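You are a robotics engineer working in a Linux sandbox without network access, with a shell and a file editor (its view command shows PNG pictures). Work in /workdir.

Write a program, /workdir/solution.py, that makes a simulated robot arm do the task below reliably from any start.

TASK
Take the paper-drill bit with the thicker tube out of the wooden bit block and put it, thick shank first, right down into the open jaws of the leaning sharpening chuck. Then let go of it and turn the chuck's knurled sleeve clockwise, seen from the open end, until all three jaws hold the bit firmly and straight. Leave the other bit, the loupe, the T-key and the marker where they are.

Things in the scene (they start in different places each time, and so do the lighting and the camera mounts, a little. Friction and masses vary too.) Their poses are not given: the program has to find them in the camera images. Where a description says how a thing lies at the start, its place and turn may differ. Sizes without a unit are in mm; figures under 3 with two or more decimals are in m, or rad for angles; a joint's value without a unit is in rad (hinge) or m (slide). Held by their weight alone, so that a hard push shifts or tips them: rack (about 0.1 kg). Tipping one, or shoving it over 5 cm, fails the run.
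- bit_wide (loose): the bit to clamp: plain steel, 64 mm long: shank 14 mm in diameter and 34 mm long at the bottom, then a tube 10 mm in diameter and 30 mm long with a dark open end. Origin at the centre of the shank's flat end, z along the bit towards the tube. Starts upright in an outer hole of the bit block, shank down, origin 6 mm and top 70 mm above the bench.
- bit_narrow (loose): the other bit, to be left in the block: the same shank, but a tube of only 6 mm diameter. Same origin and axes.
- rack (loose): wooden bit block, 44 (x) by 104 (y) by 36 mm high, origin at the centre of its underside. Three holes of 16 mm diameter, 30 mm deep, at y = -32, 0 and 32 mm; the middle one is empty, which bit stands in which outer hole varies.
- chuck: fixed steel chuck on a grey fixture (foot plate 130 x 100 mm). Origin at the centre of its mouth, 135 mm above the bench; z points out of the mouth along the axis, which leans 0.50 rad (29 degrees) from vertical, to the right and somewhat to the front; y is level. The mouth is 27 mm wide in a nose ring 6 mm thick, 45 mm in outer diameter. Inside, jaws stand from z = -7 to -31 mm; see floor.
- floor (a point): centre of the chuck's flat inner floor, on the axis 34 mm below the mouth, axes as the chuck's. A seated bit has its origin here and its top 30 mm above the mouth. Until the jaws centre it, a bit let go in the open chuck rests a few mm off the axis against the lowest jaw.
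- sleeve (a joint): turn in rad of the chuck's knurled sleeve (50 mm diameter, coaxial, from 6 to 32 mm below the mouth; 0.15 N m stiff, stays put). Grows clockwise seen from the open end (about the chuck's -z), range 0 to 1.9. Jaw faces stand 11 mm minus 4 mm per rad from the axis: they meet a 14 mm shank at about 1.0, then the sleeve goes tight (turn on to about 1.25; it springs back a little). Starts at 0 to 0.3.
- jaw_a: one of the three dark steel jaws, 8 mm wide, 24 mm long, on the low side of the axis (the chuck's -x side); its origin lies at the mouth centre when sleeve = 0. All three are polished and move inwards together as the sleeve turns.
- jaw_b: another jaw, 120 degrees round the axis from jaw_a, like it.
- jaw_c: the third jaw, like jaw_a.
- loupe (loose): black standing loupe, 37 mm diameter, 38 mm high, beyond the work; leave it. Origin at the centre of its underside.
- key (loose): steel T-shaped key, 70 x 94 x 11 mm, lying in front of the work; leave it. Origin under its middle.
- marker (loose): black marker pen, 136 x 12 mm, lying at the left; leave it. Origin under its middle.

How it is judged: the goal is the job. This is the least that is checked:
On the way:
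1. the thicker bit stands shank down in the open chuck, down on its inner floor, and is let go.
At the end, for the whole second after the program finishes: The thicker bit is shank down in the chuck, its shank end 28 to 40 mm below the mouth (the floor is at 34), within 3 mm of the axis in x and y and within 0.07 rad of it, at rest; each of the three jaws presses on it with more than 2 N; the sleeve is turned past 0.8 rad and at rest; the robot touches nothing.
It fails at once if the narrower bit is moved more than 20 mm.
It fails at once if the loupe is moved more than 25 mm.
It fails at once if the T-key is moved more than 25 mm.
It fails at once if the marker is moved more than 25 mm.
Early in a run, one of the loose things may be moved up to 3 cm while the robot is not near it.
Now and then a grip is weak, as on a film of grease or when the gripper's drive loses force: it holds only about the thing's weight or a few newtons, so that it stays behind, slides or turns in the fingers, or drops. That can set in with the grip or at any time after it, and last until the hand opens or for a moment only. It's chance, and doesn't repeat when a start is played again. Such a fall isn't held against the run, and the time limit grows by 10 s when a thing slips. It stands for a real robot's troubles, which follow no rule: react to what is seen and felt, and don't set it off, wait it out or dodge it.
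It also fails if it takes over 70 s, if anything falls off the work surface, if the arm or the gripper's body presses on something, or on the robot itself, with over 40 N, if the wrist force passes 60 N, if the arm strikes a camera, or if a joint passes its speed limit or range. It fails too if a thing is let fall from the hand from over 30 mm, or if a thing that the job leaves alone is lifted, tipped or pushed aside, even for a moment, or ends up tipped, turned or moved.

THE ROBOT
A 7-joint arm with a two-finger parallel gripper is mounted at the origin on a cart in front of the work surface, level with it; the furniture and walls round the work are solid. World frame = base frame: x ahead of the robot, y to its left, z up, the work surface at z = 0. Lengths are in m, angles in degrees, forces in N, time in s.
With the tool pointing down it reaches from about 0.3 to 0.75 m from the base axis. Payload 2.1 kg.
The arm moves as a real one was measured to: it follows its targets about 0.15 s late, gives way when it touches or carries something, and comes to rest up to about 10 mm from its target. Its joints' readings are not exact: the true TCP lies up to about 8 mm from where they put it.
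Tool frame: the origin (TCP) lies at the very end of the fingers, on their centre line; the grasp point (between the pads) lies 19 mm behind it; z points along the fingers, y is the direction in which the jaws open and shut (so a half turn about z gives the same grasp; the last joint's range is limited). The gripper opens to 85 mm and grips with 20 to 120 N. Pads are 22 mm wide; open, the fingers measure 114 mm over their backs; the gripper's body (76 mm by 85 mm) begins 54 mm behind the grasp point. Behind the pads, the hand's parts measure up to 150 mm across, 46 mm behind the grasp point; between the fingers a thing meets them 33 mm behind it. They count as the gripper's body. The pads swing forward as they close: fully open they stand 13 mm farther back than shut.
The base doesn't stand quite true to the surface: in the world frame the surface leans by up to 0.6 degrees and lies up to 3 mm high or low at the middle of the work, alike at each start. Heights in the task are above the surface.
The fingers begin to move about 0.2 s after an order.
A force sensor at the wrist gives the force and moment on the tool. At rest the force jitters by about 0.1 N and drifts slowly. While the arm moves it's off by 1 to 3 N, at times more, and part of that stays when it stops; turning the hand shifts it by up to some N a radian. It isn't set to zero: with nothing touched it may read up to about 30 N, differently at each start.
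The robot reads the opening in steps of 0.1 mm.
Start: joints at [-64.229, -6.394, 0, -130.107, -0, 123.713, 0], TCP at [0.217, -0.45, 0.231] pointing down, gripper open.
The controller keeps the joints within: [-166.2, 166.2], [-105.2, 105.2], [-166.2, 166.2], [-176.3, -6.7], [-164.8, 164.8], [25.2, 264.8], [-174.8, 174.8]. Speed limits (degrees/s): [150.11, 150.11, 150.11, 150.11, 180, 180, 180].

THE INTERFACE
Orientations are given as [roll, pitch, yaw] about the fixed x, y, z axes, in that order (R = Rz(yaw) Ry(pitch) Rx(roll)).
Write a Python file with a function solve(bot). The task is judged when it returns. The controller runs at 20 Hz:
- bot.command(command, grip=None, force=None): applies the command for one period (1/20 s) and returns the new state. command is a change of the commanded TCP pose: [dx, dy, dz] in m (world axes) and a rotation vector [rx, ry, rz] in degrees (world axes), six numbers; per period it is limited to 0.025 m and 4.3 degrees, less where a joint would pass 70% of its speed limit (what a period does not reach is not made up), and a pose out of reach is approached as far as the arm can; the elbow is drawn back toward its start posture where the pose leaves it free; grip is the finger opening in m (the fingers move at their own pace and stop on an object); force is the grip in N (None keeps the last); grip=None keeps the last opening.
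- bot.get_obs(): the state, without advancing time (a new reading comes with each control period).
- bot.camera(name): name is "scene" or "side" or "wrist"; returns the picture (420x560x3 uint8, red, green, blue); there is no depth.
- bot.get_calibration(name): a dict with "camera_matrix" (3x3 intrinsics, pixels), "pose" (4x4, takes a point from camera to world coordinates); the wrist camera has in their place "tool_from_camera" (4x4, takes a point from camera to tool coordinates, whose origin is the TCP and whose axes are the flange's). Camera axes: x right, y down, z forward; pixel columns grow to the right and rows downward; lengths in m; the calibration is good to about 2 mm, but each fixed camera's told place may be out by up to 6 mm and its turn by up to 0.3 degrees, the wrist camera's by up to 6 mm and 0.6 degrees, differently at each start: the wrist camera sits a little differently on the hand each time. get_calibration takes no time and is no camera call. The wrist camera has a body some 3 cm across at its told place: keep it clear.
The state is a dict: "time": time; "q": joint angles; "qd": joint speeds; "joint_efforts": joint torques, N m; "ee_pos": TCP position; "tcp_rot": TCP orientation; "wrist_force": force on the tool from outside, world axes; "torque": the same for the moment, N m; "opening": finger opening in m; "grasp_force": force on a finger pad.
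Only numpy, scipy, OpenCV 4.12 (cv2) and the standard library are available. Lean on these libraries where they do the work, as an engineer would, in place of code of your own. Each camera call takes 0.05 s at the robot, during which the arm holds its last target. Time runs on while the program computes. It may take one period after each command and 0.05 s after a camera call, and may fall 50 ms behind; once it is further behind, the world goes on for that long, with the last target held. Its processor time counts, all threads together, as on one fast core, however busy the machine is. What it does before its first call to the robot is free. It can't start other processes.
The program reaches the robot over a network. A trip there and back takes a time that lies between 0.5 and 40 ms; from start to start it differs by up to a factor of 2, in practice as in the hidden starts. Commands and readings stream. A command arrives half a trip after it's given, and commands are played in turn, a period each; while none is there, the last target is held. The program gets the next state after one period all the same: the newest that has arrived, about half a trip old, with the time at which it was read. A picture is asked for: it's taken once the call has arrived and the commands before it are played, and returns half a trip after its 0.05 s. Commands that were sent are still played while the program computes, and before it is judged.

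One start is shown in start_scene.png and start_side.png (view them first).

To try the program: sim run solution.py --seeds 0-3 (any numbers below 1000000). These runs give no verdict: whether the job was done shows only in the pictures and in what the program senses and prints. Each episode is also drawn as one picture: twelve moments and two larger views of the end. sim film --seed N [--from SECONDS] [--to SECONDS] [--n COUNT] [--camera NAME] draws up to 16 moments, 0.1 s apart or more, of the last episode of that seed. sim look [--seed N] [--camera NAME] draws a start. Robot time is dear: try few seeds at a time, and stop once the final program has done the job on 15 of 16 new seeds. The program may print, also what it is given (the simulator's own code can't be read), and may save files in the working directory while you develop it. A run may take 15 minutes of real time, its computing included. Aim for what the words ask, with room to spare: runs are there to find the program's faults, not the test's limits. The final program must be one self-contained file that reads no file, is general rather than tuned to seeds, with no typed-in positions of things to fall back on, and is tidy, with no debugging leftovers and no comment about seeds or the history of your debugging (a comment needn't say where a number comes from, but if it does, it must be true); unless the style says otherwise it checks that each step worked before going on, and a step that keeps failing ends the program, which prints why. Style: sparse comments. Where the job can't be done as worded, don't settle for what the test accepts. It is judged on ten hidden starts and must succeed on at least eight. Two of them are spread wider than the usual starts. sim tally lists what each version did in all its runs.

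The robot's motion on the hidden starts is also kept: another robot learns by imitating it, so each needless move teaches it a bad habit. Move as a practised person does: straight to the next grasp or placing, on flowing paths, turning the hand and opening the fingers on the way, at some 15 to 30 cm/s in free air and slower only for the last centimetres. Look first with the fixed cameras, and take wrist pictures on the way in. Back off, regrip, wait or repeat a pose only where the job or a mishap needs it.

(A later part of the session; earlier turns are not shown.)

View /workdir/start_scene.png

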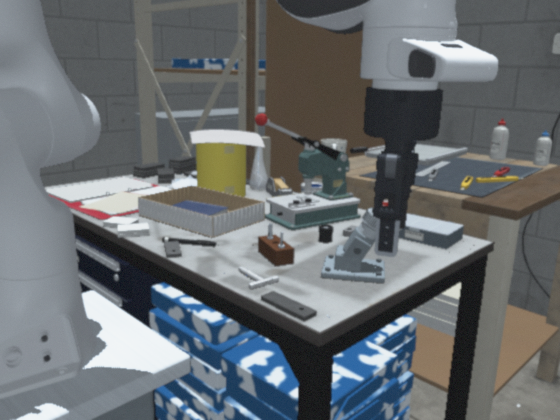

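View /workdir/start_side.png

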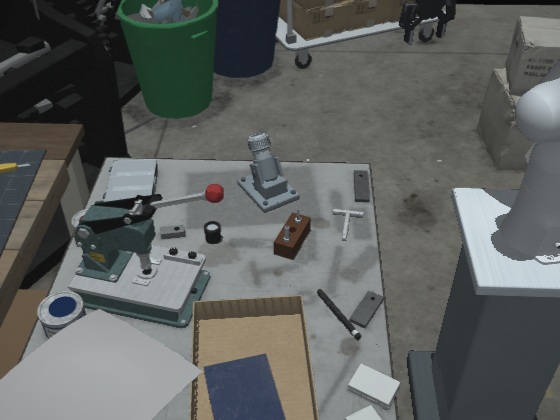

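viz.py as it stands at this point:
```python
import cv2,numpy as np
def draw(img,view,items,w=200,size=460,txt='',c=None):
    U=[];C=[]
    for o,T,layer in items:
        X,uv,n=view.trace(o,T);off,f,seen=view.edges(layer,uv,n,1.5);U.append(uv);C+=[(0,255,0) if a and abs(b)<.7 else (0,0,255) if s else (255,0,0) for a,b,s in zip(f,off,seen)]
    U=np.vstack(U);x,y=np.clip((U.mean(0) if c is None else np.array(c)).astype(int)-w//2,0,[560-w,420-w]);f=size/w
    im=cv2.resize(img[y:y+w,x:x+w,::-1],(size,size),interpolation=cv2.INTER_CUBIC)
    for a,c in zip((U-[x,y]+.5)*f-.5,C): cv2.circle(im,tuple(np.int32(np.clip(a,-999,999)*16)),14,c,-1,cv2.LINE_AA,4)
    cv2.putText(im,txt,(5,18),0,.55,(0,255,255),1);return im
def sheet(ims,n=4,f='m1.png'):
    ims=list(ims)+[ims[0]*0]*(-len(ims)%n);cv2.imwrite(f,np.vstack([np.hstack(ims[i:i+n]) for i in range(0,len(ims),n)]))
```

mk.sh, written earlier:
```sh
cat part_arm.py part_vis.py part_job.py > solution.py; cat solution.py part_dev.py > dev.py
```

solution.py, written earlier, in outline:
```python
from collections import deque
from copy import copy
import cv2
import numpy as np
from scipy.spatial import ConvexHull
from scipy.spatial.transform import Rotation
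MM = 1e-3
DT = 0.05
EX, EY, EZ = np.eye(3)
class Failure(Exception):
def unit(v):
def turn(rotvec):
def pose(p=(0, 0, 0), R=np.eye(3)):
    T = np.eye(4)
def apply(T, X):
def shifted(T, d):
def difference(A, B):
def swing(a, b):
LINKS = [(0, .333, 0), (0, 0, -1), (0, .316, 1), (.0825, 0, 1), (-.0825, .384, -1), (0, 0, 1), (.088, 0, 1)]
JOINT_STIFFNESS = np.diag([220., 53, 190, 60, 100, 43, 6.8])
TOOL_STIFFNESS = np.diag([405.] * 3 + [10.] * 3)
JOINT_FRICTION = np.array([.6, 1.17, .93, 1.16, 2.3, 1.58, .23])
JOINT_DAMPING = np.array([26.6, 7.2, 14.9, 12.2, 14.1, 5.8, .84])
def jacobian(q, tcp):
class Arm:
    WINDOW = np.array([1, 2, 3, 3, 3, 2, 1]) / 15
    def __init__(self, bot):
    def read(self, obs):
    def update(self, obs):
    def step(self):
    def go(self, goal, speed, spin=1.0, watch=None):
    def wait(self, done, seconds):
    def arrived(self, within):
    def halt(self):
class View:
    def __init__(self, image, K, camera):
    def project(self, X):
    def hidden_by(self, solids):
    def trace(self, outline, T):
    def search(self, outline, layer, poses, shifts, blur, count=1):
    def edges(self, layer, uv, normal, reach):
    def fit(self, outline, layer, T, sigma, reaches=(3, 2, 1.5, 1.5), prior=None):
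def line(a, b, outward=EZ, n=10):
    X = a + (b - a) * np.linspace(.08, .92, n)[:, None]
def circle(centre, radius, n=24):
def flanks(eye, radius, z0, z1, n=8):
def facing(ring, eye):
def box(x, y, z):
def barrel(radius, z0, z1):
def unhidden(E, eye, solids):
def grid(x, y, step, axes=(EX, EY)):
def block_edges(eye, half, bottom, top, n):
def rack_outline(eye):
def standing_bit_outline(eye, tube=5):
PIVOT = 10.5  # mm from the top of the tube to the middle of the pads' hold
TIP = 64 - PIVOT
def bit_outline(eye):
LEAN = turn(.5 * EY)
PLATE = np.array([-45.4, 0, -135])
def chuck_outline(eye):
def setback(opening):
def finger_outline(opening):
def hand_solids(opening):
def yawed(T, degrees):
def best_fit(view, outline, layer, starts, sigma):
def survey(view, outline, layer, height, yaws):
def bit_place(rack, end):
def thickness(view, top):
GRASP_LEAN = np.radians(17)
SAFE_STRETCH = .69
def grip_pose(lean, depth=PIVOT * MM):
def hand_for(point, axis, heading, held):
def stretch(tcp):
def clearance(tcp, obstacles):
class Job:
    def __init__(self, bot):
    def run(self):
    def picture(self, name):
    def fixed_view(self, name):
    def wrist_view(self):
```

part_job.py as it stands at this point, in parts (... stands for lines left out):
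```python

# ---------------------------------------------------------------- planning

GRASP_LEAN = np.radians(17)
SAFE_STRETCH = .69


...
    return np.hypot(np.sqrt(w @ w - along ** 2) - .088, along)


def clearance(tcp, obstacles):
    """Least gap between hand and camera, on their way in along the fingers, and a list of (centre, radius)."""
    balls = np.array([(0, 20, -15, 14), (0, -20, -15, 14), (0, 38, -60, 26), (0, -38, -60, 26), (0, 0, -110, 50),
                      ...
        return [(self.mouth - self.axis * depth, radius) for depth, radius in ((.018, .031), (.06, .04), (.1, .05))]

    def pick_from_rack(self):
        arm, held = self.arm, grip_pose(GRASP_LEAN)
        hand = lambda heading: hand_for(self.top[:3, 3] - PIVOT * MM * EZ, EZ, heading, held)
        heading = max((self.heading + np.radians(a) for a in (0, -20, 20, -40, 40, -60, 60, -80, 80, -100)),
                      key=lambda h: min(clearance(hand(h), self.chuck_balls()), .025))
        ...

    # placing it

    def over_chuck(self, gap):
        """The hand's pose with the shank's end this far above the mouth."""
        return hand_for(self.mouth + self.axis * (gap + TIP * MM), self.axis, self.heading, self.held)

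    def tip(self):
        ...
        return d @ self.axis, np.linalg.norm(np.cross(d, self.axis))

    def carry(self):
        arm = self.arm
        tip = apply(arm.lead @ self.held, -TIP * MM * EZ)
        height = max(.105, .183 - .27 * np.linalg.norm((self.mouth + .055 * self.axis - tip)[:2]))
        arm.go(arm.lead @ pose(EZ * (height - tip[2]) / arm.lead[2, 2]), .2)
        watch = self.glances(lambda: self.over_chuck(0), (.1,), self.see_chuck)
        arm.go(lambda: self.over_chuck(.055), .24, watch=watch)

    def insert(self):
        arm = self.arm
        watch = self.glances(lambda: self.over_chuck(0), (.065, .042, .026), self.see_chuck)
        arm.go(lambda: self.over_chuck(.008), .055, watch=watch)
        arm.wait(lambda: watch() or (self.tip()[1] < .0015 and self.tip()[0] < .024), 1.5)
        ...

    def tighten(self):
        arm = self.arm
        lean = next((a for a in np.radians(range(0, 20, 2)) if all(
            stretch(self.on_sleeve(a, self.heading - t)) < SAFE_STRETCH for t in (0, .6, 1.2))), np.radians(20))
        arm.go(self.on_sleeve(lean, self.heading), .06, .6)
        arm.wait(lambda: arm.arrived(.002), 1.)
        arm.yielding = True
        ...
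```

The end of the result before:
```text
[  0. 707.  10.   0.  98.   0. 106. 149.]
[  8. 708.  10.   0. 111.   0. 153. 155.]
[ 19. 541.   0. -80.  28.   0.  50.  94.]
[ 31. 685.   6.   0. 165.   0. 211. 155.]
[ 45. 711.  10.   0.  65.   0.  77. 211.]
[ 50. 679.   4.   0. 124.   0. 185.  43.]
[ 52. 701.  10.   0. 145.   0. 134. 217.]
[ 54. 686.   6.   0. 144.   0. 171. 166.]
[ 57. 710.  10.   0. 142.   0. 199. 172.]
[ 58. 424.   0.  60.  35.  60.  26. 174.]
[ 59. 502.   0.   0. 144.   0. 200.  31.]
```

```bash
cd /workdir; python3 - <<'E'
s=open('part_job.py').read()
s=s.replace("GRASP_LEAN = np.radians(17)\n","")
s=s.replace("""def clearance(""","""def least_lean(degrees, poses):
    \"\"\"The first lean at which all of poses(lean) are within comfortable reach.\"\"\"
    leans = np.radians(degrees)
    return next((a for a in leans if max(map(stretch, poses(a))) < SAFE_STRETCH), leans[-1])


def clearance(""")
s=s.replace("""        arm, held = self.arm, grip_pose(GRASP_LEAN)
""","""        arm = self.arm
        held = grip_pose(least_lean(range(16, 30, 2), lambda a: [self.over_chuck(.055, grip_pose(a))]))
""")
s=s.replace("def over_chuck(self, gap):","def over_chuck(self, gap, held=None):")
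s=s.replace("        return hand_for(self.mouth + self.axis * (gap + TIP * MM), self.axis, self.heading, self.held)","        held = self.held if held is None else held\n        return hand_for(self.mouth + self.axis * (gap + TIP * MM), self.axis, self.heading, held)")
a=s.index("        lean = next((a for a in np.radians(range(0, 20");b=s.index("        arm.go(self.on_sleeve")
s=s[:a]+"        lean = least_lean(range(0, 22, 2), lambda a: [self.on_sleeve(a, self.heading - t) for t in (0, .6, 1.2)])\n"+s[b:]
open('part_job.py','w').write(s)
E
sh mk.sh; sim run dev.py --seeds 1
```

```text
seed 1: ran (19.39 s, 0.75 s of it while the program computed)
  peaks (forces smoothed over 0.04 s; joint_speed as a share of its limit): {'wrist_N': 12.65, 'joint_speed': 0.41}
  printed:
    tip (np.float64(-0.03823569365759036), np.float64(0.0005579409489688172)) 11.4333
    lean 0.0 turned 1.3154337458781722
    log 122111 pick_from_rack@0.2 close@5.2 carry@6.4 insert@8.0 release@11.4 tighten@11.8 close@13.4 withdraw@17.0
seed 1 drawn, picture: /workdir/pics/film_4_1.png
1 run
```

View /workdir/pics/film_4_1.png

```bash
cd /workdir; cat > rv.py <<'E'
import pickle,sys
import solution as S
from solution import *
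from viz import *
np.set_printoptions(precision=1,suppress=True,linewidth=220,floatmode='fixed')
f=lambda T:difference(T,np.eye(4))*([1e3]*3+[57.3]*3)
def tool(o):return pose(o['ee_pos'],Rotation.from_euler('xyz',o['tcp_rot'],degrees=True).as_matrix())
def load(n):return pickle.load(open(f'd/r{n}.pkl','rb'))
def fits(L):
    out=[];best={}
    for F in L['fits']:
        if (F[0],F[1]) not in best or F[-1]>best[F[0],F[1]][-1]:best[F[0],F[1]]=F
    for i,(n,im,a,b) in enumerate(L['pics']):
        items=[];txt='%.1f'%a['time']
        for (k,name),(_,_,layer,K,cam,clear,T0,T,s) in best.items():
            if k!=i:continue
            v=View(im,K,cam);v.clear=clear;o=getattr(S,name,None) or (lambda e:finger_outline(a['opening']));items.append((o,T,layer));txt+=' %.2f'%s
            print('%.2f %-22s'%(a['time'],name),f(T) if name!='bit_outline' else f(np.linalg.inv(tool(a))@T@np.diag([1,-1,-1,1])),'%.2f'%s)
        if items:out.append(draw(im,v,items,300 if i==0 else 220,txt=txt))
        else:out.append(cv2.resize(im[...,::-1],(460,460)))
    sheet(out)
def trace(L,t0,t1,st=1):
    ax=L['job']['chuck'][:3,:3]@LEAN[:,2];m=L['job']['chuck'][:3,3];F0=L['obs'][0][0]['wrist_force']
    for o,sent,ref,ex,g in L['obs'][::st]:
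        if t0<=o['time']<=t1:
            T=tool(o);print('%.2f'%o['time'],T[:3,3]*1e3,'h%.1f'%((T[:3,3]-m)@ax*1e3),'err',difference(T,ex)*([1e3]*3+[57.3]*3),'F',o['wrist_force']-F0,'Fa %.1f'%((o['wrist_force']-F0)@ax),'M %.2f'%(o['torque']@ax),'q7 %.1f'%o['q'][6],'op %.1f'%(o['opening']*1e3),'gf %.0f'%o['grasp_force'])
if __name__=='__main__':
    L=load(sys.argv[1])
    if len(sys.argv)==2:fits(L)
    else:trace(L,float(sys.argv[2]),float(sys.argv[3]),*map(int,sys.argv[4:]))
E
python3 rv.py 122111; python3 rv.py 122111 3.5 19.5 2
```

View /workdir/m1.png

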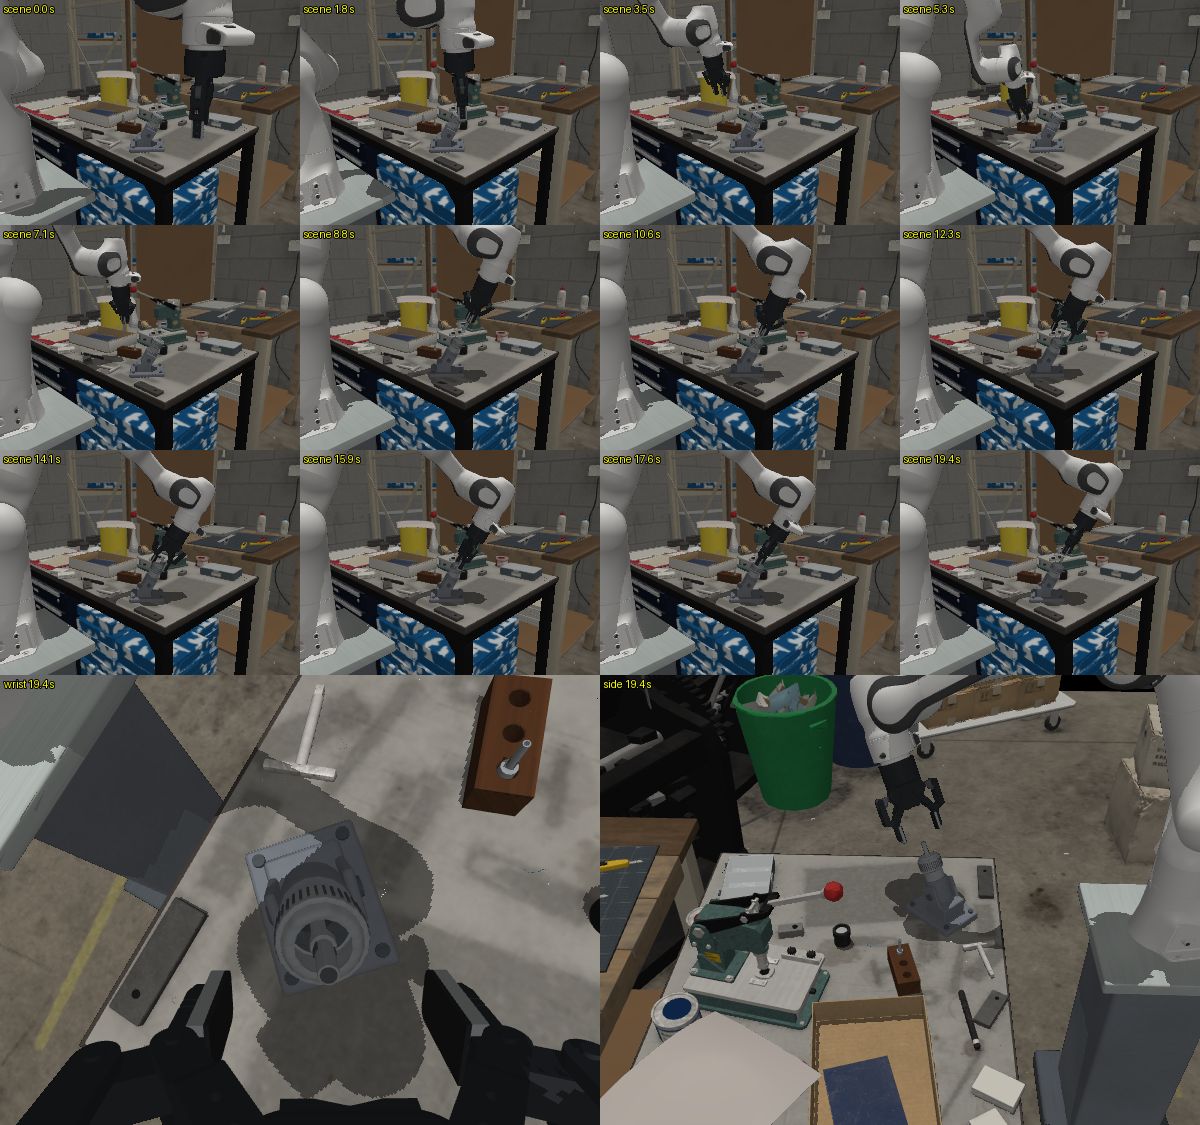

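```text
0.00 <lambda>               [ 2.2  3.4 -0.7 -0.2 -0.1 -0.1] 0.86
0.13 chuck_outline          [503.2 -74.4 135.3  -0.1   0.1 -44.2] 0.72
0.13 rack_outline           [546.5 146.8  35.7   0.0   0.1  15.6] 0.99
3.21 rack_outline           [556.6 150.6  40.4  -0.1   0.0  16.2] 0.90
3.21 standing_bit_outline   [547.0 181.5  74.3  -0.4  -0.1  16.2] 0.74
3.81 rack_outline           [554.9 152.5  41.0  -0.2  -0.2  15.5] 0.91
3.81 standing_bit_outline   [545.5 183.4  74.9  -0.2  -0.2  15.5] 0.71
4.17 rack_outline           [554.3 153.0  41.0  -0.2  -0.2  15.5] 0.90
4.17 standing_bit_outline   [545.1 183.9  74.8  -0.3  -0.4  15.5] 0.70
4.42 rack_outline           [554.1 153.5  41.2  -0.2  -0.1  15.5] 0.91
4.42 standing_bit_outline   [545.0 184.4  75.0  -0.2  -0.2  15.5] 0.81
7.72 bit_outline            [ -0.7  -0.3 -12.5   0.2 -14.6   0.1] 0.98
7.72 chuck_outline          [508.4 -73.9 143.9  -0.4  -0.3 -45.3] 0.82
8.03 bit_outline            [ -0.5  -0.3 -12.0   0.3 -14.6   0.1] 0.96
8.03 chuck_outline          [508.3 -75.8 143.7  -0.5  -0.1 -45.5] 0.82
8.12 bit_outline            [ -0.3  -0.3 -11.7   0.3 -14.7   0.1] 0.96
8.12 chuck_outline          [508.2 -76.1 143.1  -0.4  -0.0 -45.4] 0.85
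8.93 bit_outline            [ -0.1  -0.3 -11.3   0.3 -15.7   0.1] 0.78
8.93 chuck_outline          [508.5 -76.3 142.2  -0.4   0.1 -45.4] 0.79
11.78 chuck_outline          [508.3 -75.8 141.8  -0.2   0.1 -45.3] 0.70
18.03 chuck_outline          [508.8 -76.6 142.6  -1.5  -0.1 -45.1] 0.82
3.56 [497.0 142.4 186.7] h-34.9 err [ 6.1  3.1 -0.4 -0.7  0.3  1.3] F [-0.4  0.3 -0.2] Fa -0.4 M -0.28 q7 4.6 op 36.0 gf 0
3.66 [508.8 168.4 186.9] h-39.0 err [ 7.1 12.1  2.5 -0.6 -0.2  2.0] F [0.5 4.3 0.8] Fa -0.5 M -0.08 q7 6.7 op 36.0 gf 0
3.76 [516.3 179.6 179.3] h-46.6 err [ 6.5 12.9  1.7 -0.5 -0.3  2.2] F [0.8 4.1 0.9] Fa -0.2 M -0.12 q7 8.2 op 36.0 gf 0
3.92 [525.2 175.3 157.7] h-61.3 err [ 7.0  1.7 -3.6 -0.8 -0.7  1.9] F [-0.5  1.2 -1.1] Fa -1.5 M -0.29 q7 11.1 op 36.0 gf 0
4.02 [527.3 180.4 146.9] h-71.7 err [ 5.6  4.9 -4.8 -0.4 -0.6  1.9] F [-0.4  1.4 -0.9] Fa -1.4 M -0.28 q7 12.7 op 36.0 gf 0
4.12 [530.4 187.0 140.3] h-78.5 err [ 5.0 10.1  1.0 -0.2 -0.6  2.0] F [0.4 3.1 1.9] Fa 0.8 M -0.15 q7 14.6 op 36.0 gf 0
4.27 [534.7 180.5 118.8] h-94.0 err [ 4.3  1.6 -1.7 -0.6 -0.4  1.3] F [1.0 1.0 0.4] Fa 0.4 M -0.28 q7 18.4 op 36.0 gf 0
4.37 [536.5 181.4 103.5] h-107.1 err [ 3.6  1.4 -7.5 -0.1 -0.1  1.2] F [0.7 0.3 0.4] Fa 0.5 M -0.32 q7 19.3 op 36.0 gf 0
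4.52 [539.5 189.0  93.6] h-117.3 err [ 3.4  7.8 -4.9  0.3  0.1  1.1] F [0.6 2.6 0.5] Fa -0.2 M -0.20 q7 20.9 op 36.0 gf 0
4.62 [540.3 186.3  89.1] h-120.1 err [ 2.8  4.6 -3.8  0.0  0.2  0.7] F [0.1 2.1 0.7] Fa 0.0 M -0.25 q7 21.8 op 36.0 gf 0
4.72 [541.6 182.9  84.1] h-123.0 err [ 2.5  0.8 -3.1  0.0  0.2  0.5] F [0.6 0.7 0.7] Fa 0.6 M -0.27 q7 22.0 op 36.0 gf 0
4.82 [541.9 184.5  77.9] h-128.9 err [ 1.3  1.8 -3.6  0.2  0.2  0.4] F [0.0 1.5 0.4] Fa -0.1 M -0.26 q7 22.4 op 36.0 gf 0
4.92 [542.2 186.8  71.6] h-135.1 err [ 0.1  3.7 -4.1  0.2  0.3  0.4] F [-0.3  2.3  0.2] Fa -0.7 M -0.23 q7 23.2 op 36.0 gf 0
5.02 [544.2 186.1  66.4] h-138.8 err [ 0.6  2.5 -3.5  0.2  0.2  0.2] F [-0.1  1.5  0.9] Fa 0.3 M -0.24 q7 23.5 op 36.0 gf 0
5.12 [546.3 184.5  61.1] h-142.2 err [ 1.2  0.4 -3.2  0.2  0.1  0.1] F [0.3 1.3 0.7] Fa 0.3 M -0.26 q7 23.7 op 36.0 gf 0
5.22 [546.7 185.0  55.6] h-147.0 err [ 0.4  0.5 -4.1  0.2  0.2  0.1] F [0.2 1.9 0.1] Fa -0.4 M -0.25 q7 23.9 op 36.0 gf 0
5.32 [547.1 186.1  51.9] h-150.6 err [-0.1  1.3 -5.0  0.1  0.2  0.1] F [-0.2  2.0  0.2] Fa -0.5 M -0.23 q7 24.0 op 36.0 gf 0
5.42 [548.2 185.0  51.3] h-150.3 err [ 0.7  0.1 -4.2  0.1  0.2  0.0] F [-0.1  1.5  0.4] Fa -0.2 M -0.25 q7 24.0 op 36.0 gf 0
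5.52 [549.3 183.9  51.8] h-149.2 err [ 1.7 -1.1 -3.1  0.1  0.1 -0.1] F [0.2 1.4 0.7] Fa 0.2 M -0.25 q7 24.0 op 22.7 gf 0
5.62 [549.1 184.5  51.7] h-149.5 err [ 1.4 -0.5 -2.9  0.1  0.0 -0.0] F [-0.3  1.2  2.7] Fa 1.9 M -0.32 q7 24.0 op 8.4 gf 42
5.72 [548.9 185.3  51.8] h-149.7 err [ 1.1  0.3 -2.7  0.0  0.0  0.1] F [-0.1  1.9  0.1] Fa -0.5 M -0.25 q7 24.0 op 8.4 gf 40
5.82 [549.1 185.0  52.0] h-149.4 err [ 1.3 -0.0 -2.6  0.0 -0.0 -0.1] F [-0.1  1.7 -0.6] Fa -1.1 M -0.26 q7 23.9 op 8.4 gf 40
5.92 [549.7 184.8  52.9] h-148.4 err [ 1.9 -0.2 -2.2  0.0 -0.1 -0.1] F [-0.2  1.6 -0.8] Fa -1.3 M -0.28 q7 23.6 op 8.4 gf 40
6.02 [550.2 185.8  55.2] h-146.5 err [ 2.4  0.8 -1.9  0.1 -0.1 -0.1] F [-0.2  2.0 -0.7] Fa -1.3 M -0.30 q7 23.1 op 8.4 gf 40
6.12 [550.2 186.1  59.0] h-143.2 err [ 2.4  1.1 -1.9  0.1 -0.1 -0.1] F [ 0.1  2.3 -0.8] Fa -1.4 M -0.27 q7 22.3 op 8.4 gf 40
6.22 [550.8 185.1  65.0] h-137.4 err [ 3.0  0.1 -0.9  0.0 -0.1 -0.2] F [-0.1  2.2 -0.0] Fa -0.8 M -0.27 q7 21.4 op 8.4 gf 40
6.32 [550.8 184.4  72.1] h-130.9 err [ 3.0 -0.6  0.7 -0.1 -0.2 -0.2] F [-0.1  1.7 -0.8] Fa -1.3 M -0.26 q7 20.5 op 8.4 gf 40
6.42 [550.1 184.4  79.0] h-125.1 err [ 2.3 -0.6  1.7 -0.1 -0.1 -0.1] F [ 0.2  2.0 -0.0] Fa -0.6 M -0.26 q7 19.7 op 8.4 gf 40
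6.52 [549.4 184.4  85.5] h-119.6 err [ 1.8 -0.6  2.0 -0.1 -0.1 -0.1] F [ 0.1  1.6 -0.6] Fa -1.0 M -0.24 q7 18.9 op 8.4 gf 40
6.62 [548.4 183.3  92.7] h-113.2 err [ 1.8 -1.5  0.9 -0.1 -0.0 -0.2] F [ 0.3  2.1 -1.4] Fa -1.8 M -0.26 q7 17.8 op 8.4 gf 40
6.72 [546.0 182.0 103.4] h-104.2 err [ 2.1 -2.3 -0.6 -0.1  0.1 -0.2] F [-0.3  0.4 -0.9] Fa -1.1 M -0.28 q7 16.4 op 8.4 gf 40
6.82 [542.2 181.3 120.0] h-90.6 err [ 2.1 -1.4  0.8 -0.1  0.1 -0.2] F [ 0.2  2.4 -2.5] Fa -2.9 M -0.24 q7 14.8 op 8.4 gf 40
6.92 [537.7 178.1 139.9] h-73.5 err [ 1.2  0.8  6.1 -0.0 -0.0 -0.2] F [-1.1  3.5 -0.2] Fa -1.7 M -0.20 q7 11.9 op 8.4 gf 40
7.02 [532.6 168.2 156.1] h-57.8 err [-1.8  2.8 10.8  0.3  0.1 -0.1] F [-0.8  3.8  0.6] Fa -0.9 M -0.15 q7 6.5 op 8.4 gf 40
7.12 [530.2 146.6 165.0] h-44.0 err [-3.6 -1.0 11.2  0.5  0.3 -0.1] F [-0.6  4.7  1.5] Fa -0.4 M -0.18 q7 -0.6 op 8.4 gf 40
7.22 [530.5 118.5 168.8] h-31.5 err [-3.4 -8.2  8.1  0.4  0.3 -0.1] F [-0.1  0.9 -1.4] Fa -1.6 M -0.33 q7 -7.4 op 8.4 gf 40
7.32 [532.3  95.5 173.4] h-19.6 err [-2.0 -8.9  6.5  0.4  0.5 -0.0] F [-0.4  0.2 -0.9] Fa -0.9 M -0.31 q7 -12.9 op 8.4 gf 40
7.42 [533.5  75.8 180.6] h-6.5 err [-1.3 -5.8  7.8  0.5  0.6  0.2] F [ 0.8  2.3 -0.4] Fa -0.8 M -0.23 q7 -17.4 op 8.4 gf 40
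7.52 [532.8  51.3 187.1] h6.9 err [-2.6 -7.1  8.6  0.5  0.6  0.3] F [0.0 1.8 0.4] Fa -0.2 M -0.24 q7 -21.6 op 8.4 gf 40
7.62 [532.3  24.8 191.0] h18.5 err [ -3.8 -10.4   6.8   0.5   0.7   0.3] F [-0.8  0.3 -0.9] Fa -1.2 M -0.31 q7 -25.4 op 8.4 gf 40
7.72 [534.1   2.2 193.9] h28.9 err [-2.6 -9.7  4.0  0.5  0.8  0.3] F [ 0.5  1.1 -0.3] Fa -0.4 M -0.30 q7 -28.5 op 8.4 gf 40
7.88 [538.7 -29.1 200.1] h45.9 err [  1.1 -10.5   2.8   0.7   1.0   0.4] F [ 1.0  0.3 -0.5] Fa -0.2 M -0.33 q7 -32.2 op 8.4 gf 40
7.97 [538.8 -42.4 203.1] h52.9 err [ 0.5 -4.8  0.8  0.5  0.9  0.6] F [ 0.4  2.8 -0.5] Fa -1.2 M -0.25 q7 -33.6 op 8.4 gf 40
8.12 [540.7 -74.4 214.1] h73.5 err [ 0.4 -7.3  2.2  0.4  0.9  0.4] F [ 1.5  0.7 -0.2] Fa 0.1 M -0.30 q7 -35.8 op 8.4 gf 40
8.28 [ 544.4 -100.3  220.8] h88.9 err [  2.6 -15.0   2.3   0.7   0.8   0.1] F [ 0.7 -2.4  0.7] Fa 1.6 M -0.37 q7 -37.5 op 8.4 gf 40
8.38 [544.0 -98.1 218.4] h85.9 err [ 1.7 -3.7 -2.8  0.6  0.7  0.4] F [ 0.9  2.4 -1.0] Fa -1.3 M -0.25 q7 -37.6 op 8.4 gf 40
8.47 [ 544.0 -100.4  218.8] h87.0 err [ 2.1 -1.3 -1.8  0.3  0.2  0.2] F [ 1.5  2.9 -1.4] Fa -1.6 M -0.26 q7 -37.6 op 8.4 gf 40
8.57 [ 542.0 -108.9  219.7] h89.9 err [ 1.4 -8.5  2.1  0.1 -0.3 -0.3] F [ 1.1  0.0 -0.0] Fa 0.3 M -0.32 q7 -38.1 op 8.4 gf 40
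8.68 [ 537.6 -109.0  216.3] h85.3 err [-1.3 -8.9  2.7  0.3 -0.1 -0.3] F [-0.2 -0.6 -0.6] Fa -0.4 M -0.32 q7 -38.4 op 8.4 gf 40
8.78 [ 536.0 -100.7  208.8] h75.6 err [-1.2 -1.6 -0.2  0.3  0.0  0.2] F [ 0.9  1.8 -1.0] Fa -1.2 M -0.27 q7 -38.4 op 8.4 gf 40
8.88 [535.8 -96.7 202.5] h68.6 err [ 0.4  1.1 -1.8  0.1 -0.1  0.4] F [ 1.0  2.2 -0.9] Fa -1.1 M -0.25 q7 -38.4 op 8.4 gf 40
9.03 [530.8 -99.1 195.9] h61.8 err [-1.7 -3.3 -1.2  0.0  0.1 -0.1] F [ 0.4  0.5 -1.2] Fa -1.0 M -0.29 q7 -38.5 op 8.4 gf 40
9.13 [529.1 -97.2 192.5] h57.7 err [-2.1 -2.4 -1.1  0.0  0.1 -0.0] F [ 0.1  0.7 -0.3] Fa -0.5 M -0.29 q7 -38.6 op 8.4 gf 40
9.23 [529.3 -92.8 189.2] h53.4 err [-0.7  0.9 -1.2 -0.1  0.0  0.3] F [ 1.2  1.9 -0.3] Fa -0.4 M -0.26 q7 -38.6 op 8.4 gf 40
9.33 [527.7 -91.5 185.9] h49.5 err [-1.4  1.5 -2.2 -0.1  0.1  0.3] F [ 0.6  1.8 -0.8] Fa -1.1 M -0.27 q7 -38.6 op 8.4 gf 40
9.43 [526.4 -93.3 184.7] h48.5 err [-2.3 -0.5 -2.4 -0.0  0.2  0.0] F [ 0.3  1.0 -0.9] Fa -1.0 M -0.29 q7 -38.6 op 8.4 gf 40
9.53 [527.0 -93.3 184.9] h49.0 err [-1.4 -0.6 -1.6 -0.0  0.1  0.0] F [ 0.3  0.9 -0.7] Fa -0.8 M -0.28 q7 -38.6 op 8.4 gf 40
9.63 [527.9 -90.9 185.2] h48.8 err [-0.4  1.6 -1.2  0.0 -0.0  0.2] F [ 0.5  1.5 -0.6] Fa -0.8 M -0.27 q7 -38.6 op 8.4 gf 40
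9.73 [528.4 -90.3 185.2] h48.7 err [ 0.1  2.2 -1.0  0.0 -0.0  0.2] F [ 0.9  1.7 -0.5] Fa -0.7 M -0.27 q7 -38.4 op 8.4 gf 40
9.83 [528.2 -92.0 185.1] h49.2 err [ 0.2  0.2 -0.2  0.0 -0.1 -0.0] F [ 0.8  1.0 -0.3] Fa -0.3 M -0.27 q7 -38.4 op 8.4 gf 40
9.93 [527.4 -92.7 183.6] h47.8 err [ 0.1 -1.2  0.2  0.0 -0.0 -0.2] F [ 0.9  0.9 -0.4] Fa -0.3 M -0.28 q7 -38.4 op 8.4 gf 40
10.03 [525.8 -91.1 179.6] h43.1 err [-0.4 -0.8 -0.8 -0.0  0.1 -0.2] F [ 0.9  1.0 -0.5] Fa -0.5 M -0.28 q7 -38.5 op 8.4 gf 40
10.13 [524.2 -89.1 174.6] h37.6 err [-0.6 -0.1 -2.2  0.0  0.1 -0.2] F [ 0.9  1.3 -0.6] Fa -0.6 M -0.28 q7 -38.6 op 8.4 gf 40
10.23 [522.8 -88.1 170.6] h33.2 err [-0.6 -0.4 -2.4  0.0  0.1 -0.2] F [ 0.8  1.1 -0.1] Fa -0.2 M -0.29 q7 -38.8 op 8.4 gf 40
10.33 [522.3 -87.3 167.8] h30.3 err [ 0.3 -1.0 -1.3  0.0 -0.1 -0.2] F [ 2.0 -0.9  3.1] Fa 3.7 M -0.31 q7 -39.0 op 8.4 gf 40
10.43 [520.8 -85.4 165.1] h26.8 err [ 0.3 -0.6 -0.0  0.0 -0.1 -0.2] F [1.3 1.2 0.3] Fa 0.4 M -0.30 q7 -39.2 op 8.4 gf 40
10.53 [518.4 -82.5 159.5] h20.1 err [-0.7  0.9 -1.8  0.1 -0.1 -0.2] F [ 1.3  1.3 -1.1] Fa -1.0 M -0.28 q7 -39.4 op 8.4 gf 40
10.63 [516.8 -80.8 155.0] h15.1 err [-1.0  1.4 -2.9 -0.0 -0.1 -0.1] F [ 1.3  1.5 -1.5] Fa -1.4 M -0.29 q7 -39.5 op 8.4 gf 40
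10.73 [516.2 -80.4 153.2] h13.1 err [-0.6  0.7 -1.9 -0.0 -0.1 -0.1] F [ 1.4  1.3 -0.8] Fa -0.6 M -0.30 q7 -39.6 op 8.4 gf 40
10.83 [515.5 -79.8 151.6] h11.3 err [-0.4  0.5 -1.2  0.0 -0.1 -0.1] F [ 1.5  1.7 -0.4] Fa -0.3 M -0.30 q7 -39.7 op 8.4 gf 40
10.93 [514.5 -78.5 149.2] h8.4 err [-0.6  1.0 -1.5 -0.0 -0.1 -0.1] F [ 1.9  1.6 -0.5] Fa -0.3 M -0.30 q7 -39.8 op 8.4 gf 40
11.03 [513.6 -77.4 147.0] h5.8 err [-0.7  1.3 -1.7 -0.0 -0.1 -0.1] F [ 1.9  1.6 -0.5] Fa -0.3 M -0.29 q7 -39.8 op 8.4 gf 40
11.13 [513.0 -76.9 145.5] h4.2 err [-0.6  1.0 -1.3 -0.0 -0.1 -0.1] F [ 2.3  1.8 -0.8] Fa -0.4 M -0.30 q7 -39.9 op 8.4 gf 40
11.23 [513.1 -77.0 145.3] h4.0 err [ 0.1  0.4 -0.0 -0.0 -0.2 -0.1] F [2.4 0.9 2.1] Fa 2.4 M -0.26 q7 -39.9 op 8.4 gf 40
11.33 [513.1 -77.0 145.2] h3.9 err [ 0.4  0.0  0.8  0.0 -0.2 -0.1] F [2.6 0.3 2.8] Fa 3.3 M -0.28 q7 -39.9 op 8.4 gf 40
11.43 [513.1 -76.9 145.2] h3.9 err [ 0.6 -0.1  1.3  0.0 -0.2 -0.1] F [2.4 0.1 2.4] Fa 2.9 M -0.30 q7 -39.9 op 8.4 gf 40
11.53 [513.1 -76.9 145.2] h3.9 err [-0.0 -0.0  0.0  0.0 -0.0 -0.0] F [ 2.5 -0.2  2.0] Fa 2.7 M -0.33 q7 -39.9 op 8.4 gf 40
11.63 [513.1 -77.0 145.3] h4.0 err [ 0.0 -0.1  0.1  0.0 -0.0 -0.0] F [2.2 0.2 1.4] Fa 1.9 M -0.32 q7 -39.9 op 8.4 gf 40
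11.73 [512.0 -76.2 144.4] h2.6 err [-1.1  0.8 -0.8  0.1  0.1  0.0] F [0.7 0.8 0.2] Fa 0.2 M -0.27 q7 -39.9 op 21.7 gf 0
11.88 [510.7 -75.1 143.3] h0.8 err [-2.4  1.9 -1.9  0.2  0.3  0.1] F [0.5 1.2 0.2] Fa -0.1 M -0.26 q7 -39.9 op 44.2 gf 0
11.98 [511.7 -75.5 144.1] h2.0 err [-1.3  1.4 -1.0  0.2  0.0  0.0] F [ 0.1  0.6 -0.4] Fa -0.5 M -0.26 q7 -39.9 op 58.9 gf 0
12.08 [514.2 -75.8 147.2] h5.7 err [ 1.6  0.8  2.9  0.1 -0.6  0.1] F [ 0.6  0.9 -0.4] Fa -0.4 M -0.28 q7 -39.7 op 68.0 gf 0
12.18 [513.3 -74.3 148.7] h6.2 err [ 1.9  1.5  6.5 -0.0 -0.6  0.3] F [0.0 1.4 1.1] Fa 0.5 M -0.25 q7 -38.6 op 68.0 gf 0
12.28 [511.8 -73.3 146.0] h3.0 err [ 2.2  1.4  6.9 -0.1 -0.4  0.4] F [0.5 1.4 0.5] Fa 0.1 M -0.21 q7 -37.1 op 68.0 gf 0
12.38 [510.7 -72.9 139.7] h-3.1 err [ 3.1  0.3  4.3 -0.1 -0.2  0.4] F [ 1.1  1.0 -0.0] Fa 0.1 M -0.19 q7 -35.7 op 68.0 gf 0
12.48 [508.2 -71.4 132.2] h-11.0 err [2.8 0.5 0.4 0.1 0.3 0.5] F [ 0.6  1.5 -0.0] Fa -0.3 M -0.17 q7 -34.5 op 68.0 gf 0
12.58 [505.5 -69.4 125.5] h-18.5 err [ 1.6  1.4 -3.4  0.2  0.8  0.5] F [ 1.7  2.1 -0.7] Fa -0.7 M -0.13 q7 -33.5 op 68.0 gf 0
12.68 [503.2 -69.1 121.4] h-23.0 err [ 0.2  1.1 -5.9  0.1  1.0  0.4] F [ 1.3  1.8 -0.7] Fa -0.7 M -0.13 q7 -33.0 op 68.0 gf 0
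12.78 [501.7 -69.4 121.2] h-23.6 err [-0.8  0.5 -5.4  0.1  0.8  0.3] F [ 0.8  1.7 -0.3] Fa -0.6 M -0.12 q7 -32.9 op 68.0 gf 0
12.88 [502.2 -69.6 122.5] h-22.2 err [-0.1  0.2 -3.7  0.1  0.5  0.2] F [ 1.0  1.6 -0.2] Fa -0.3 M -0.12 q7 -32.8 op 68.0 gf 0
12.98 [502.5 -69.7 123.2] h-21.5 err [ 0.2  0.1 -2.9  0.1  0.3  0.1] F [ 1.0  1.4 -0.2] Fa -0.3 M -0.12 q7 -32.8 op 68.0 gf 0
13.08 [502.3 -69.8 123.1] h-21.7 err [ 0.1 -0.1 -3.0  0.1  0.3  0.1] F [ 0.8  1.7 -0.4] Fa -0.6 M -0.13 q7 -32.8 op 68.0 gf 0
13.18 [502.2 -70.2 123.2] h-21.4 err [ 0.0 -0.5 -2.9  0.1  0.2  0.0] F [ 0.9  1.6 -0.4] Fa -0.5 M -0.13 q7 -32.8 op 68.0 gf 0
13.28 [502.4 -70.7 123.7] h-20.7 err [ 0.2 -1.0 -2.3  0.1  0.2 -0.0] F [ 1.0  1.6 -0.4] Fa -0.5 M -0.13 q7 -32.8 op 68.0 gf 0
13.38 [502.6 -70.7 124.4] h-20.1 err [ 0.4 -1.0 -1.6  0.1  0.1 -0.0] F [ 0.9  1.6 -0.4] Fa -0.5 M -0.13 q7 -32.8 op 68.0 gf 0
13.48 [502.4 -70.6 124.8] h-19.9 err [ 0.2 -0.9 -1.2  0.1  0.1 -0.0] F [ 0.8  1.4 -0.3] Fa -0.4 M -0.12 q7 -32.8 op 68.0 gf 0
13.58 [502.1 -70.4 124.8] h-19.9 err [-0.1 -0.7 -1.2  0.1  0.1  0.0] F [ 0.7  1.4 -0.3] Fa -0.5 M -0.13 q7 -32.8 op 68.0 gf 0
13.68 [502.1 -70.3 124.8] h-20.0 err [-0.1 -0.6 -1.2  0.1  0.1  0.0] F [ 1.0  1.5 -0.5] Fa -0.6 M -0.12 q7 -32.8 op 54.9 gf 0
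13.78 [502.2 -70.2 125.7] h-19.2 err [-0.0 -0.5 -0.3  0.1 -0.0 -0.0] F [2.8 2.1 0.4] Fa 0.7 M 0.00 q7 -32.8 op 47.7 gf 71
13.88 [502.2 -70.2 125.9] h-19.1 err [-0.0 -0.5 -0.1  0.2 -0.0 -0.0] F [ 3.5  1.4 -3.8] Fa -2.6 M -0.04 q7 -32.8 op 47.7 gf 71
13.98 [502.2 -70.1 125.9] h-19.1 err [-0.1 -0.4 -0.1  0.2 -0.1  0.0] F [ 3.8  0.9 -3.4] Fa -2.0 M -0.05 q7 -32.8 op 47.7 gf 71
14.08 [502.2 -70.1 125.9] h-19.1 err [-0.1 -0.4 -0.1  0.4 -0.2  0.4] F [ 4.1  1.1 -3.4] Fa -1.9 M -0.02 q7 -32.7 op 47.7 gf 71
14.18 [502.2 -70.2 125.9] h-19.1 err [-0.0 -0.4 -0.1  0.5 -0.3  0.7] F [ 4.4  1.1 -3.0] Fa -1.5 M -0.01 q7 -31.6 op 47.7 gf 71
14.28 [502.1 -70.2 125.9] h-19.1 err [-0.1 -0.5 -0.1  0.6 -0.4  0.9] F [ 3.5  1.4 -2.9] Fa -1.8 M 0.00 q7 -29.7 op 47.7 gf 71
14.38 [502.2 -70.1 125.9] h-19.1 err [-0.0 -0.4 -0.1  0.6 -0.4  1.0] F [ 3.5  1.6 -2.5] Fa -1.5 M -0.01 q7 -27.2 op 47.7 gf 71
14.48 [502.1 -70.1 125.9] h-19.1 err [-0.1 -0.4 -0.1  0.6 -0.4  1.0] F [ 3.2  2.3 -2.9] Fa -2.2 M 0.01 q7 -24.6 op 47.7 gf 71
14.58 [502.1 -70.1 125.9] h-19.1 err [-0.1 -0.4 -0.1  0.6 -0.5  1.0] F [ 3.2  2.6 -2.4] Fa -1.9 M 0.01 q7 -21.8 op 47.7 gf 71
14.68 [502.2 -70.2 125.9] h-19.1 err [-0.1 -0.4 -0.1  0.6 -0.5  1.0] F [ 3.4  2.3 -2.1] Fa -1.4 M 0.03 q7 -18.9 op 47.7 gf 71
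14.78 [502.2 -70.1 125.9] h-19.1 err [-0.0 -0.4 -0.1  0.6 -0.5  1.1] F [ 3.3  2.0 -2.0] Fa -1.3 M 0.02 q7 -16.1 op 47.7 gf 71
14.88 [502.2 -70.1 125.9] h-19.1 err [-0.0 -0.4 -0.1  0.6 -0.5  1.1] F [ 3.0  2.0 -1.2] Fa -0.7 M 0.03 q7 -13.3 op 47.7 gf 71
14.98 [502.2 -70.0 125.9] h-19.1 err [ 0.0 -0.3 -0.1  0.7 -0.5  1.1] F [ 2.6  1.6 -1.3] Fa -0.7 M 0.04 q7 -10.4 op 47.7 gf 71
15.08 [502.2 -70.0 125.9] h-19.1 err [ 0.0 -0.3 -0.1  0.7 -0.5  1.1] F [ 2.5  1.4 -1.2] Fa -0.6 M 0.05 q7 -7.6 op 47.7 gf 71
15.18 [502.2 -70.0 125.9] h-19.1 err [ 0.0 -0.3 -0.1  0.7 -0.5  1.1] F [ 2.2  1.3 -1.7] Fa -1.2 M 0.06 q7 -4.7 op 47.7 gf 71
15.28 [502.3 -69.9 125.9] h-19.1 err [ 0.1 -0.2 -0.1  0.7 -0.5  1.1] F [ 1.7  1.9 -1.0] Fa -0.9 M 0.08 q7 -1.9 op 47.7 gf 71
15.38 [502.3 -69.9 125.9] h-19.1 err [ 0.1 -0.2 -0.1  0.7 -0.5  1.1] F [1.5 1.0 0.4] Fa 0.6 M 0.09 q7 1.0 op 47.7 gf 71
15.48 [502.3 -69.9 125.9] h-19.1 err [ 0.1 -0.2 -0.1  0.7 -0.5  1.1] F [0.5 1.1 0.9] Fa 0.6 M 0.09 q7 3.8 op 47.7 gf 71
15.58 [502.3 -69.9 125.9] h-19.1 err [ 0.1 -0.2 -0.1  0.7 -0.5  1.1] F [0.2 1.1 0.4] Fa 0.0 M 0.10 q7 6.6 op 47.7 gf 71
15.68 [502.3 -69.9 125.9] h-19.1 err [ 0.1 -0.2 -0.1  0.7 -0.5  1.1] F [0.3 1.6 0.2] Fa -0.2 M 0.17 q7 9.4 op 47.7 gf 71
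15.78 [502.4 -69.8 125.9] h-19.1 err [ 0.2 -0.1 -0.1  0.7 -0.6  1.2] F [0.4 1.3 0.1] Fa -0.2 M 0.26 q7 12.2 op 47.7 gf 71
15.88 [502.4 -69.8 125.9] h-19.1 err [ 0.2 -0.1 -0.1  0.8 -0.7  1.3] F [0.1 1.1 0.5] Fa 0.2 M 0.38 q7 14.8 op 47.7 gf 71
15.98 [502.4 -69.8 125.9] h-19.1 err [ 0.2 -0.1 -0.1  0.9 -0.7  1.5] F [0.2 0.9 0.5] Fa 0.3 M 0.50 q7 17.4 op 47.7 gf 71
16.08 [502.4 -69.7 125.9] h-19.1 err [ 0.2 -0.0 -0.1  1.0 -0.8  1.7] F [-0.2  0.5  0.0] Fa -0.2 M 0.61 q7 20.0 op 47.7 gf 71
16.18 [502.4 -69.8 125.9] h-19.1 err [ 0.2 -0.1 -0.1  1.0 -0.9  1.9] F [-0.5  1.3  0.4] Fa -0.2 M 0.74 q7 22.6 op 47.7 gf 71
16.28 [502.4 -69.7 125.9] h-19.1 err [ 0.2  0.0 -0.1  1.1 -1.0  2.2] F [-0.2  1.1  0.1] Fa -0.3 M 0.85 q7 25.2 op 47.7 gf 71
16.38 [502.5 -69.7 125.9] h-19.1 err [ 0.2  0.0 -0.1  1.2 -1.1  2.4] F [-0.1  0.8  0.3] Fa -0.0 M 0.98 q7 27.8 op 47.7 gf 71
16.48 [502.5 -69.7 125.9] h-19.1 err [ 0.3  0.0 -0.1  1.3 -1.2  2.6] F [-0.8  0.6 -0.1] Fa -0.5 M 1.11 q7 30.3 op 47.7 gf 70
16.58 [502.5 -69.6 125.9] h-19.1 err [ 0.3  0.1 -0.1  1.4 -1.3  2.9] F [-0.7  0.6 -0.2] Fa -0.6 M 1.23 q7 32.9 op 47.7 gf 70
16.68 [502.5 -69.6 125.9] h-19.1 err [ 0.3  0.1 -0.1  1.5 -1.4  3.1] F [-0.6  0.6  0.3] Fa -0.1 M 1.34 q7 35.5 op 47.7 gf 70
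16.78 [502.5 -69.6 125.9] h-19.1 err [ 0.3  0.1 -0.1  1.5 -1.5  3.3] F [-0.9  0.7 -0.4] Fa -0.8 M 1.48 q7 38.0 op 47.7 gf 70
16.88 [502.5 -69.6 125.9] h-19.1 err [ 0.3  0.1 -0.1  1.6 -1.5  3.4] F [-0.8  0.4 -0.3] Fa -0.7 M 1.58 q7 40.2 op 47.7 gf 70
16.98 [502.5 -69.6 125.9] h-19.1 err [ 0.3  0.1 -0.1  1.6 -1.5  3.4] F [-1.0  0.4 -0.2] Fa -0.7 M 1.64 q7 41.6 op 47.7 gf 70
17.08 [502.5 -69.6 125.9] h-19.1 err [-0.1 -0.0 -0.0 -0.1  0.1 -0.2] F [-0.8  0.4 -0.7] Fa -1.0 M 1.67 q7 42.3 op 47.7 gf 70
17.18 [502.5 -69.6 125.9] h-19.1 err [-0.0 -0.0 -0.0  0.0 -0.0  0.0] F [-0.6  1.0 -0.8] Fa -1.2 M 1.35 q7 42.0 op 47.7 gf 70
17.28 [501.8 -68.9 125.4] h-20.0 err [-0.7  0.7 -0.5  0.3 -0.2  0.6] F [ 0.5  0.0 -0.9] Fa -0.6 M 0.00 q7 41.4 op 53.7 gf 0
17.38 [501.1 -69.0 125.0] h-20.6 err [-1.4  0.6 -1.0  0.2  0.0  0.4] F [ 0.2 -0.3 -1.3] Fa -1.0 M 0.00 q7 41.6 op 68.1 gf 0
17.48 [501.2 -69.3 125.1] h-20.4 err [-1.4  0.4 -1.2  0.1  0.1 -0.0] F [ 0.4 -0.3 -1.5] Fa -1.1 M 0.01 q7 42.0 op 75.0 gf 0
17.58 [502.0 -69.3 128.4] h-17.2 err [-1.5  1.2  0.0  0.1  0.4 -0.2] F [-0.0 -0.1 -1.6] Fa -1.4 M 0.02 q7 42.4 op 75.0 gf 0
17.68 [504.2 -70.7 134.9] h-10.3 err [-1.3  1.8  1.4  0.1  0.5  0.0] F [-0.3  0.2 -0.9] Fa -1.0 M 0.02 q7 42.5 op 75.0 gf 0
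17.78 [507.4 -75.0 143.3] h-0.3 err [-1.2  0.5  1.9 -0.3  0.6  0.2] F [ 0.3  0.1 -1.2] Fa -1.0 M 0.03 q7 42.8 op 75.0 gf 0
17.88 [511.4 -79.7 153.5] h11.6 err [-0.7 -0.7  2.9 -0.3  0.5  0.1] F [ 1.0  0.1 -0.4] Fa -0.1 M 0.02 q7 42.9 op 75.0 gf 0
17.98 [515.5 -84.3 163.5] h23.3 err [ 0.2 -2.1  4.6 -0.2  0.3 -0.0] F [ 0.4 -0.5 -0.6] Fa -0.2 M 0.00 q7 43.0 op 75.0 gf 0
```

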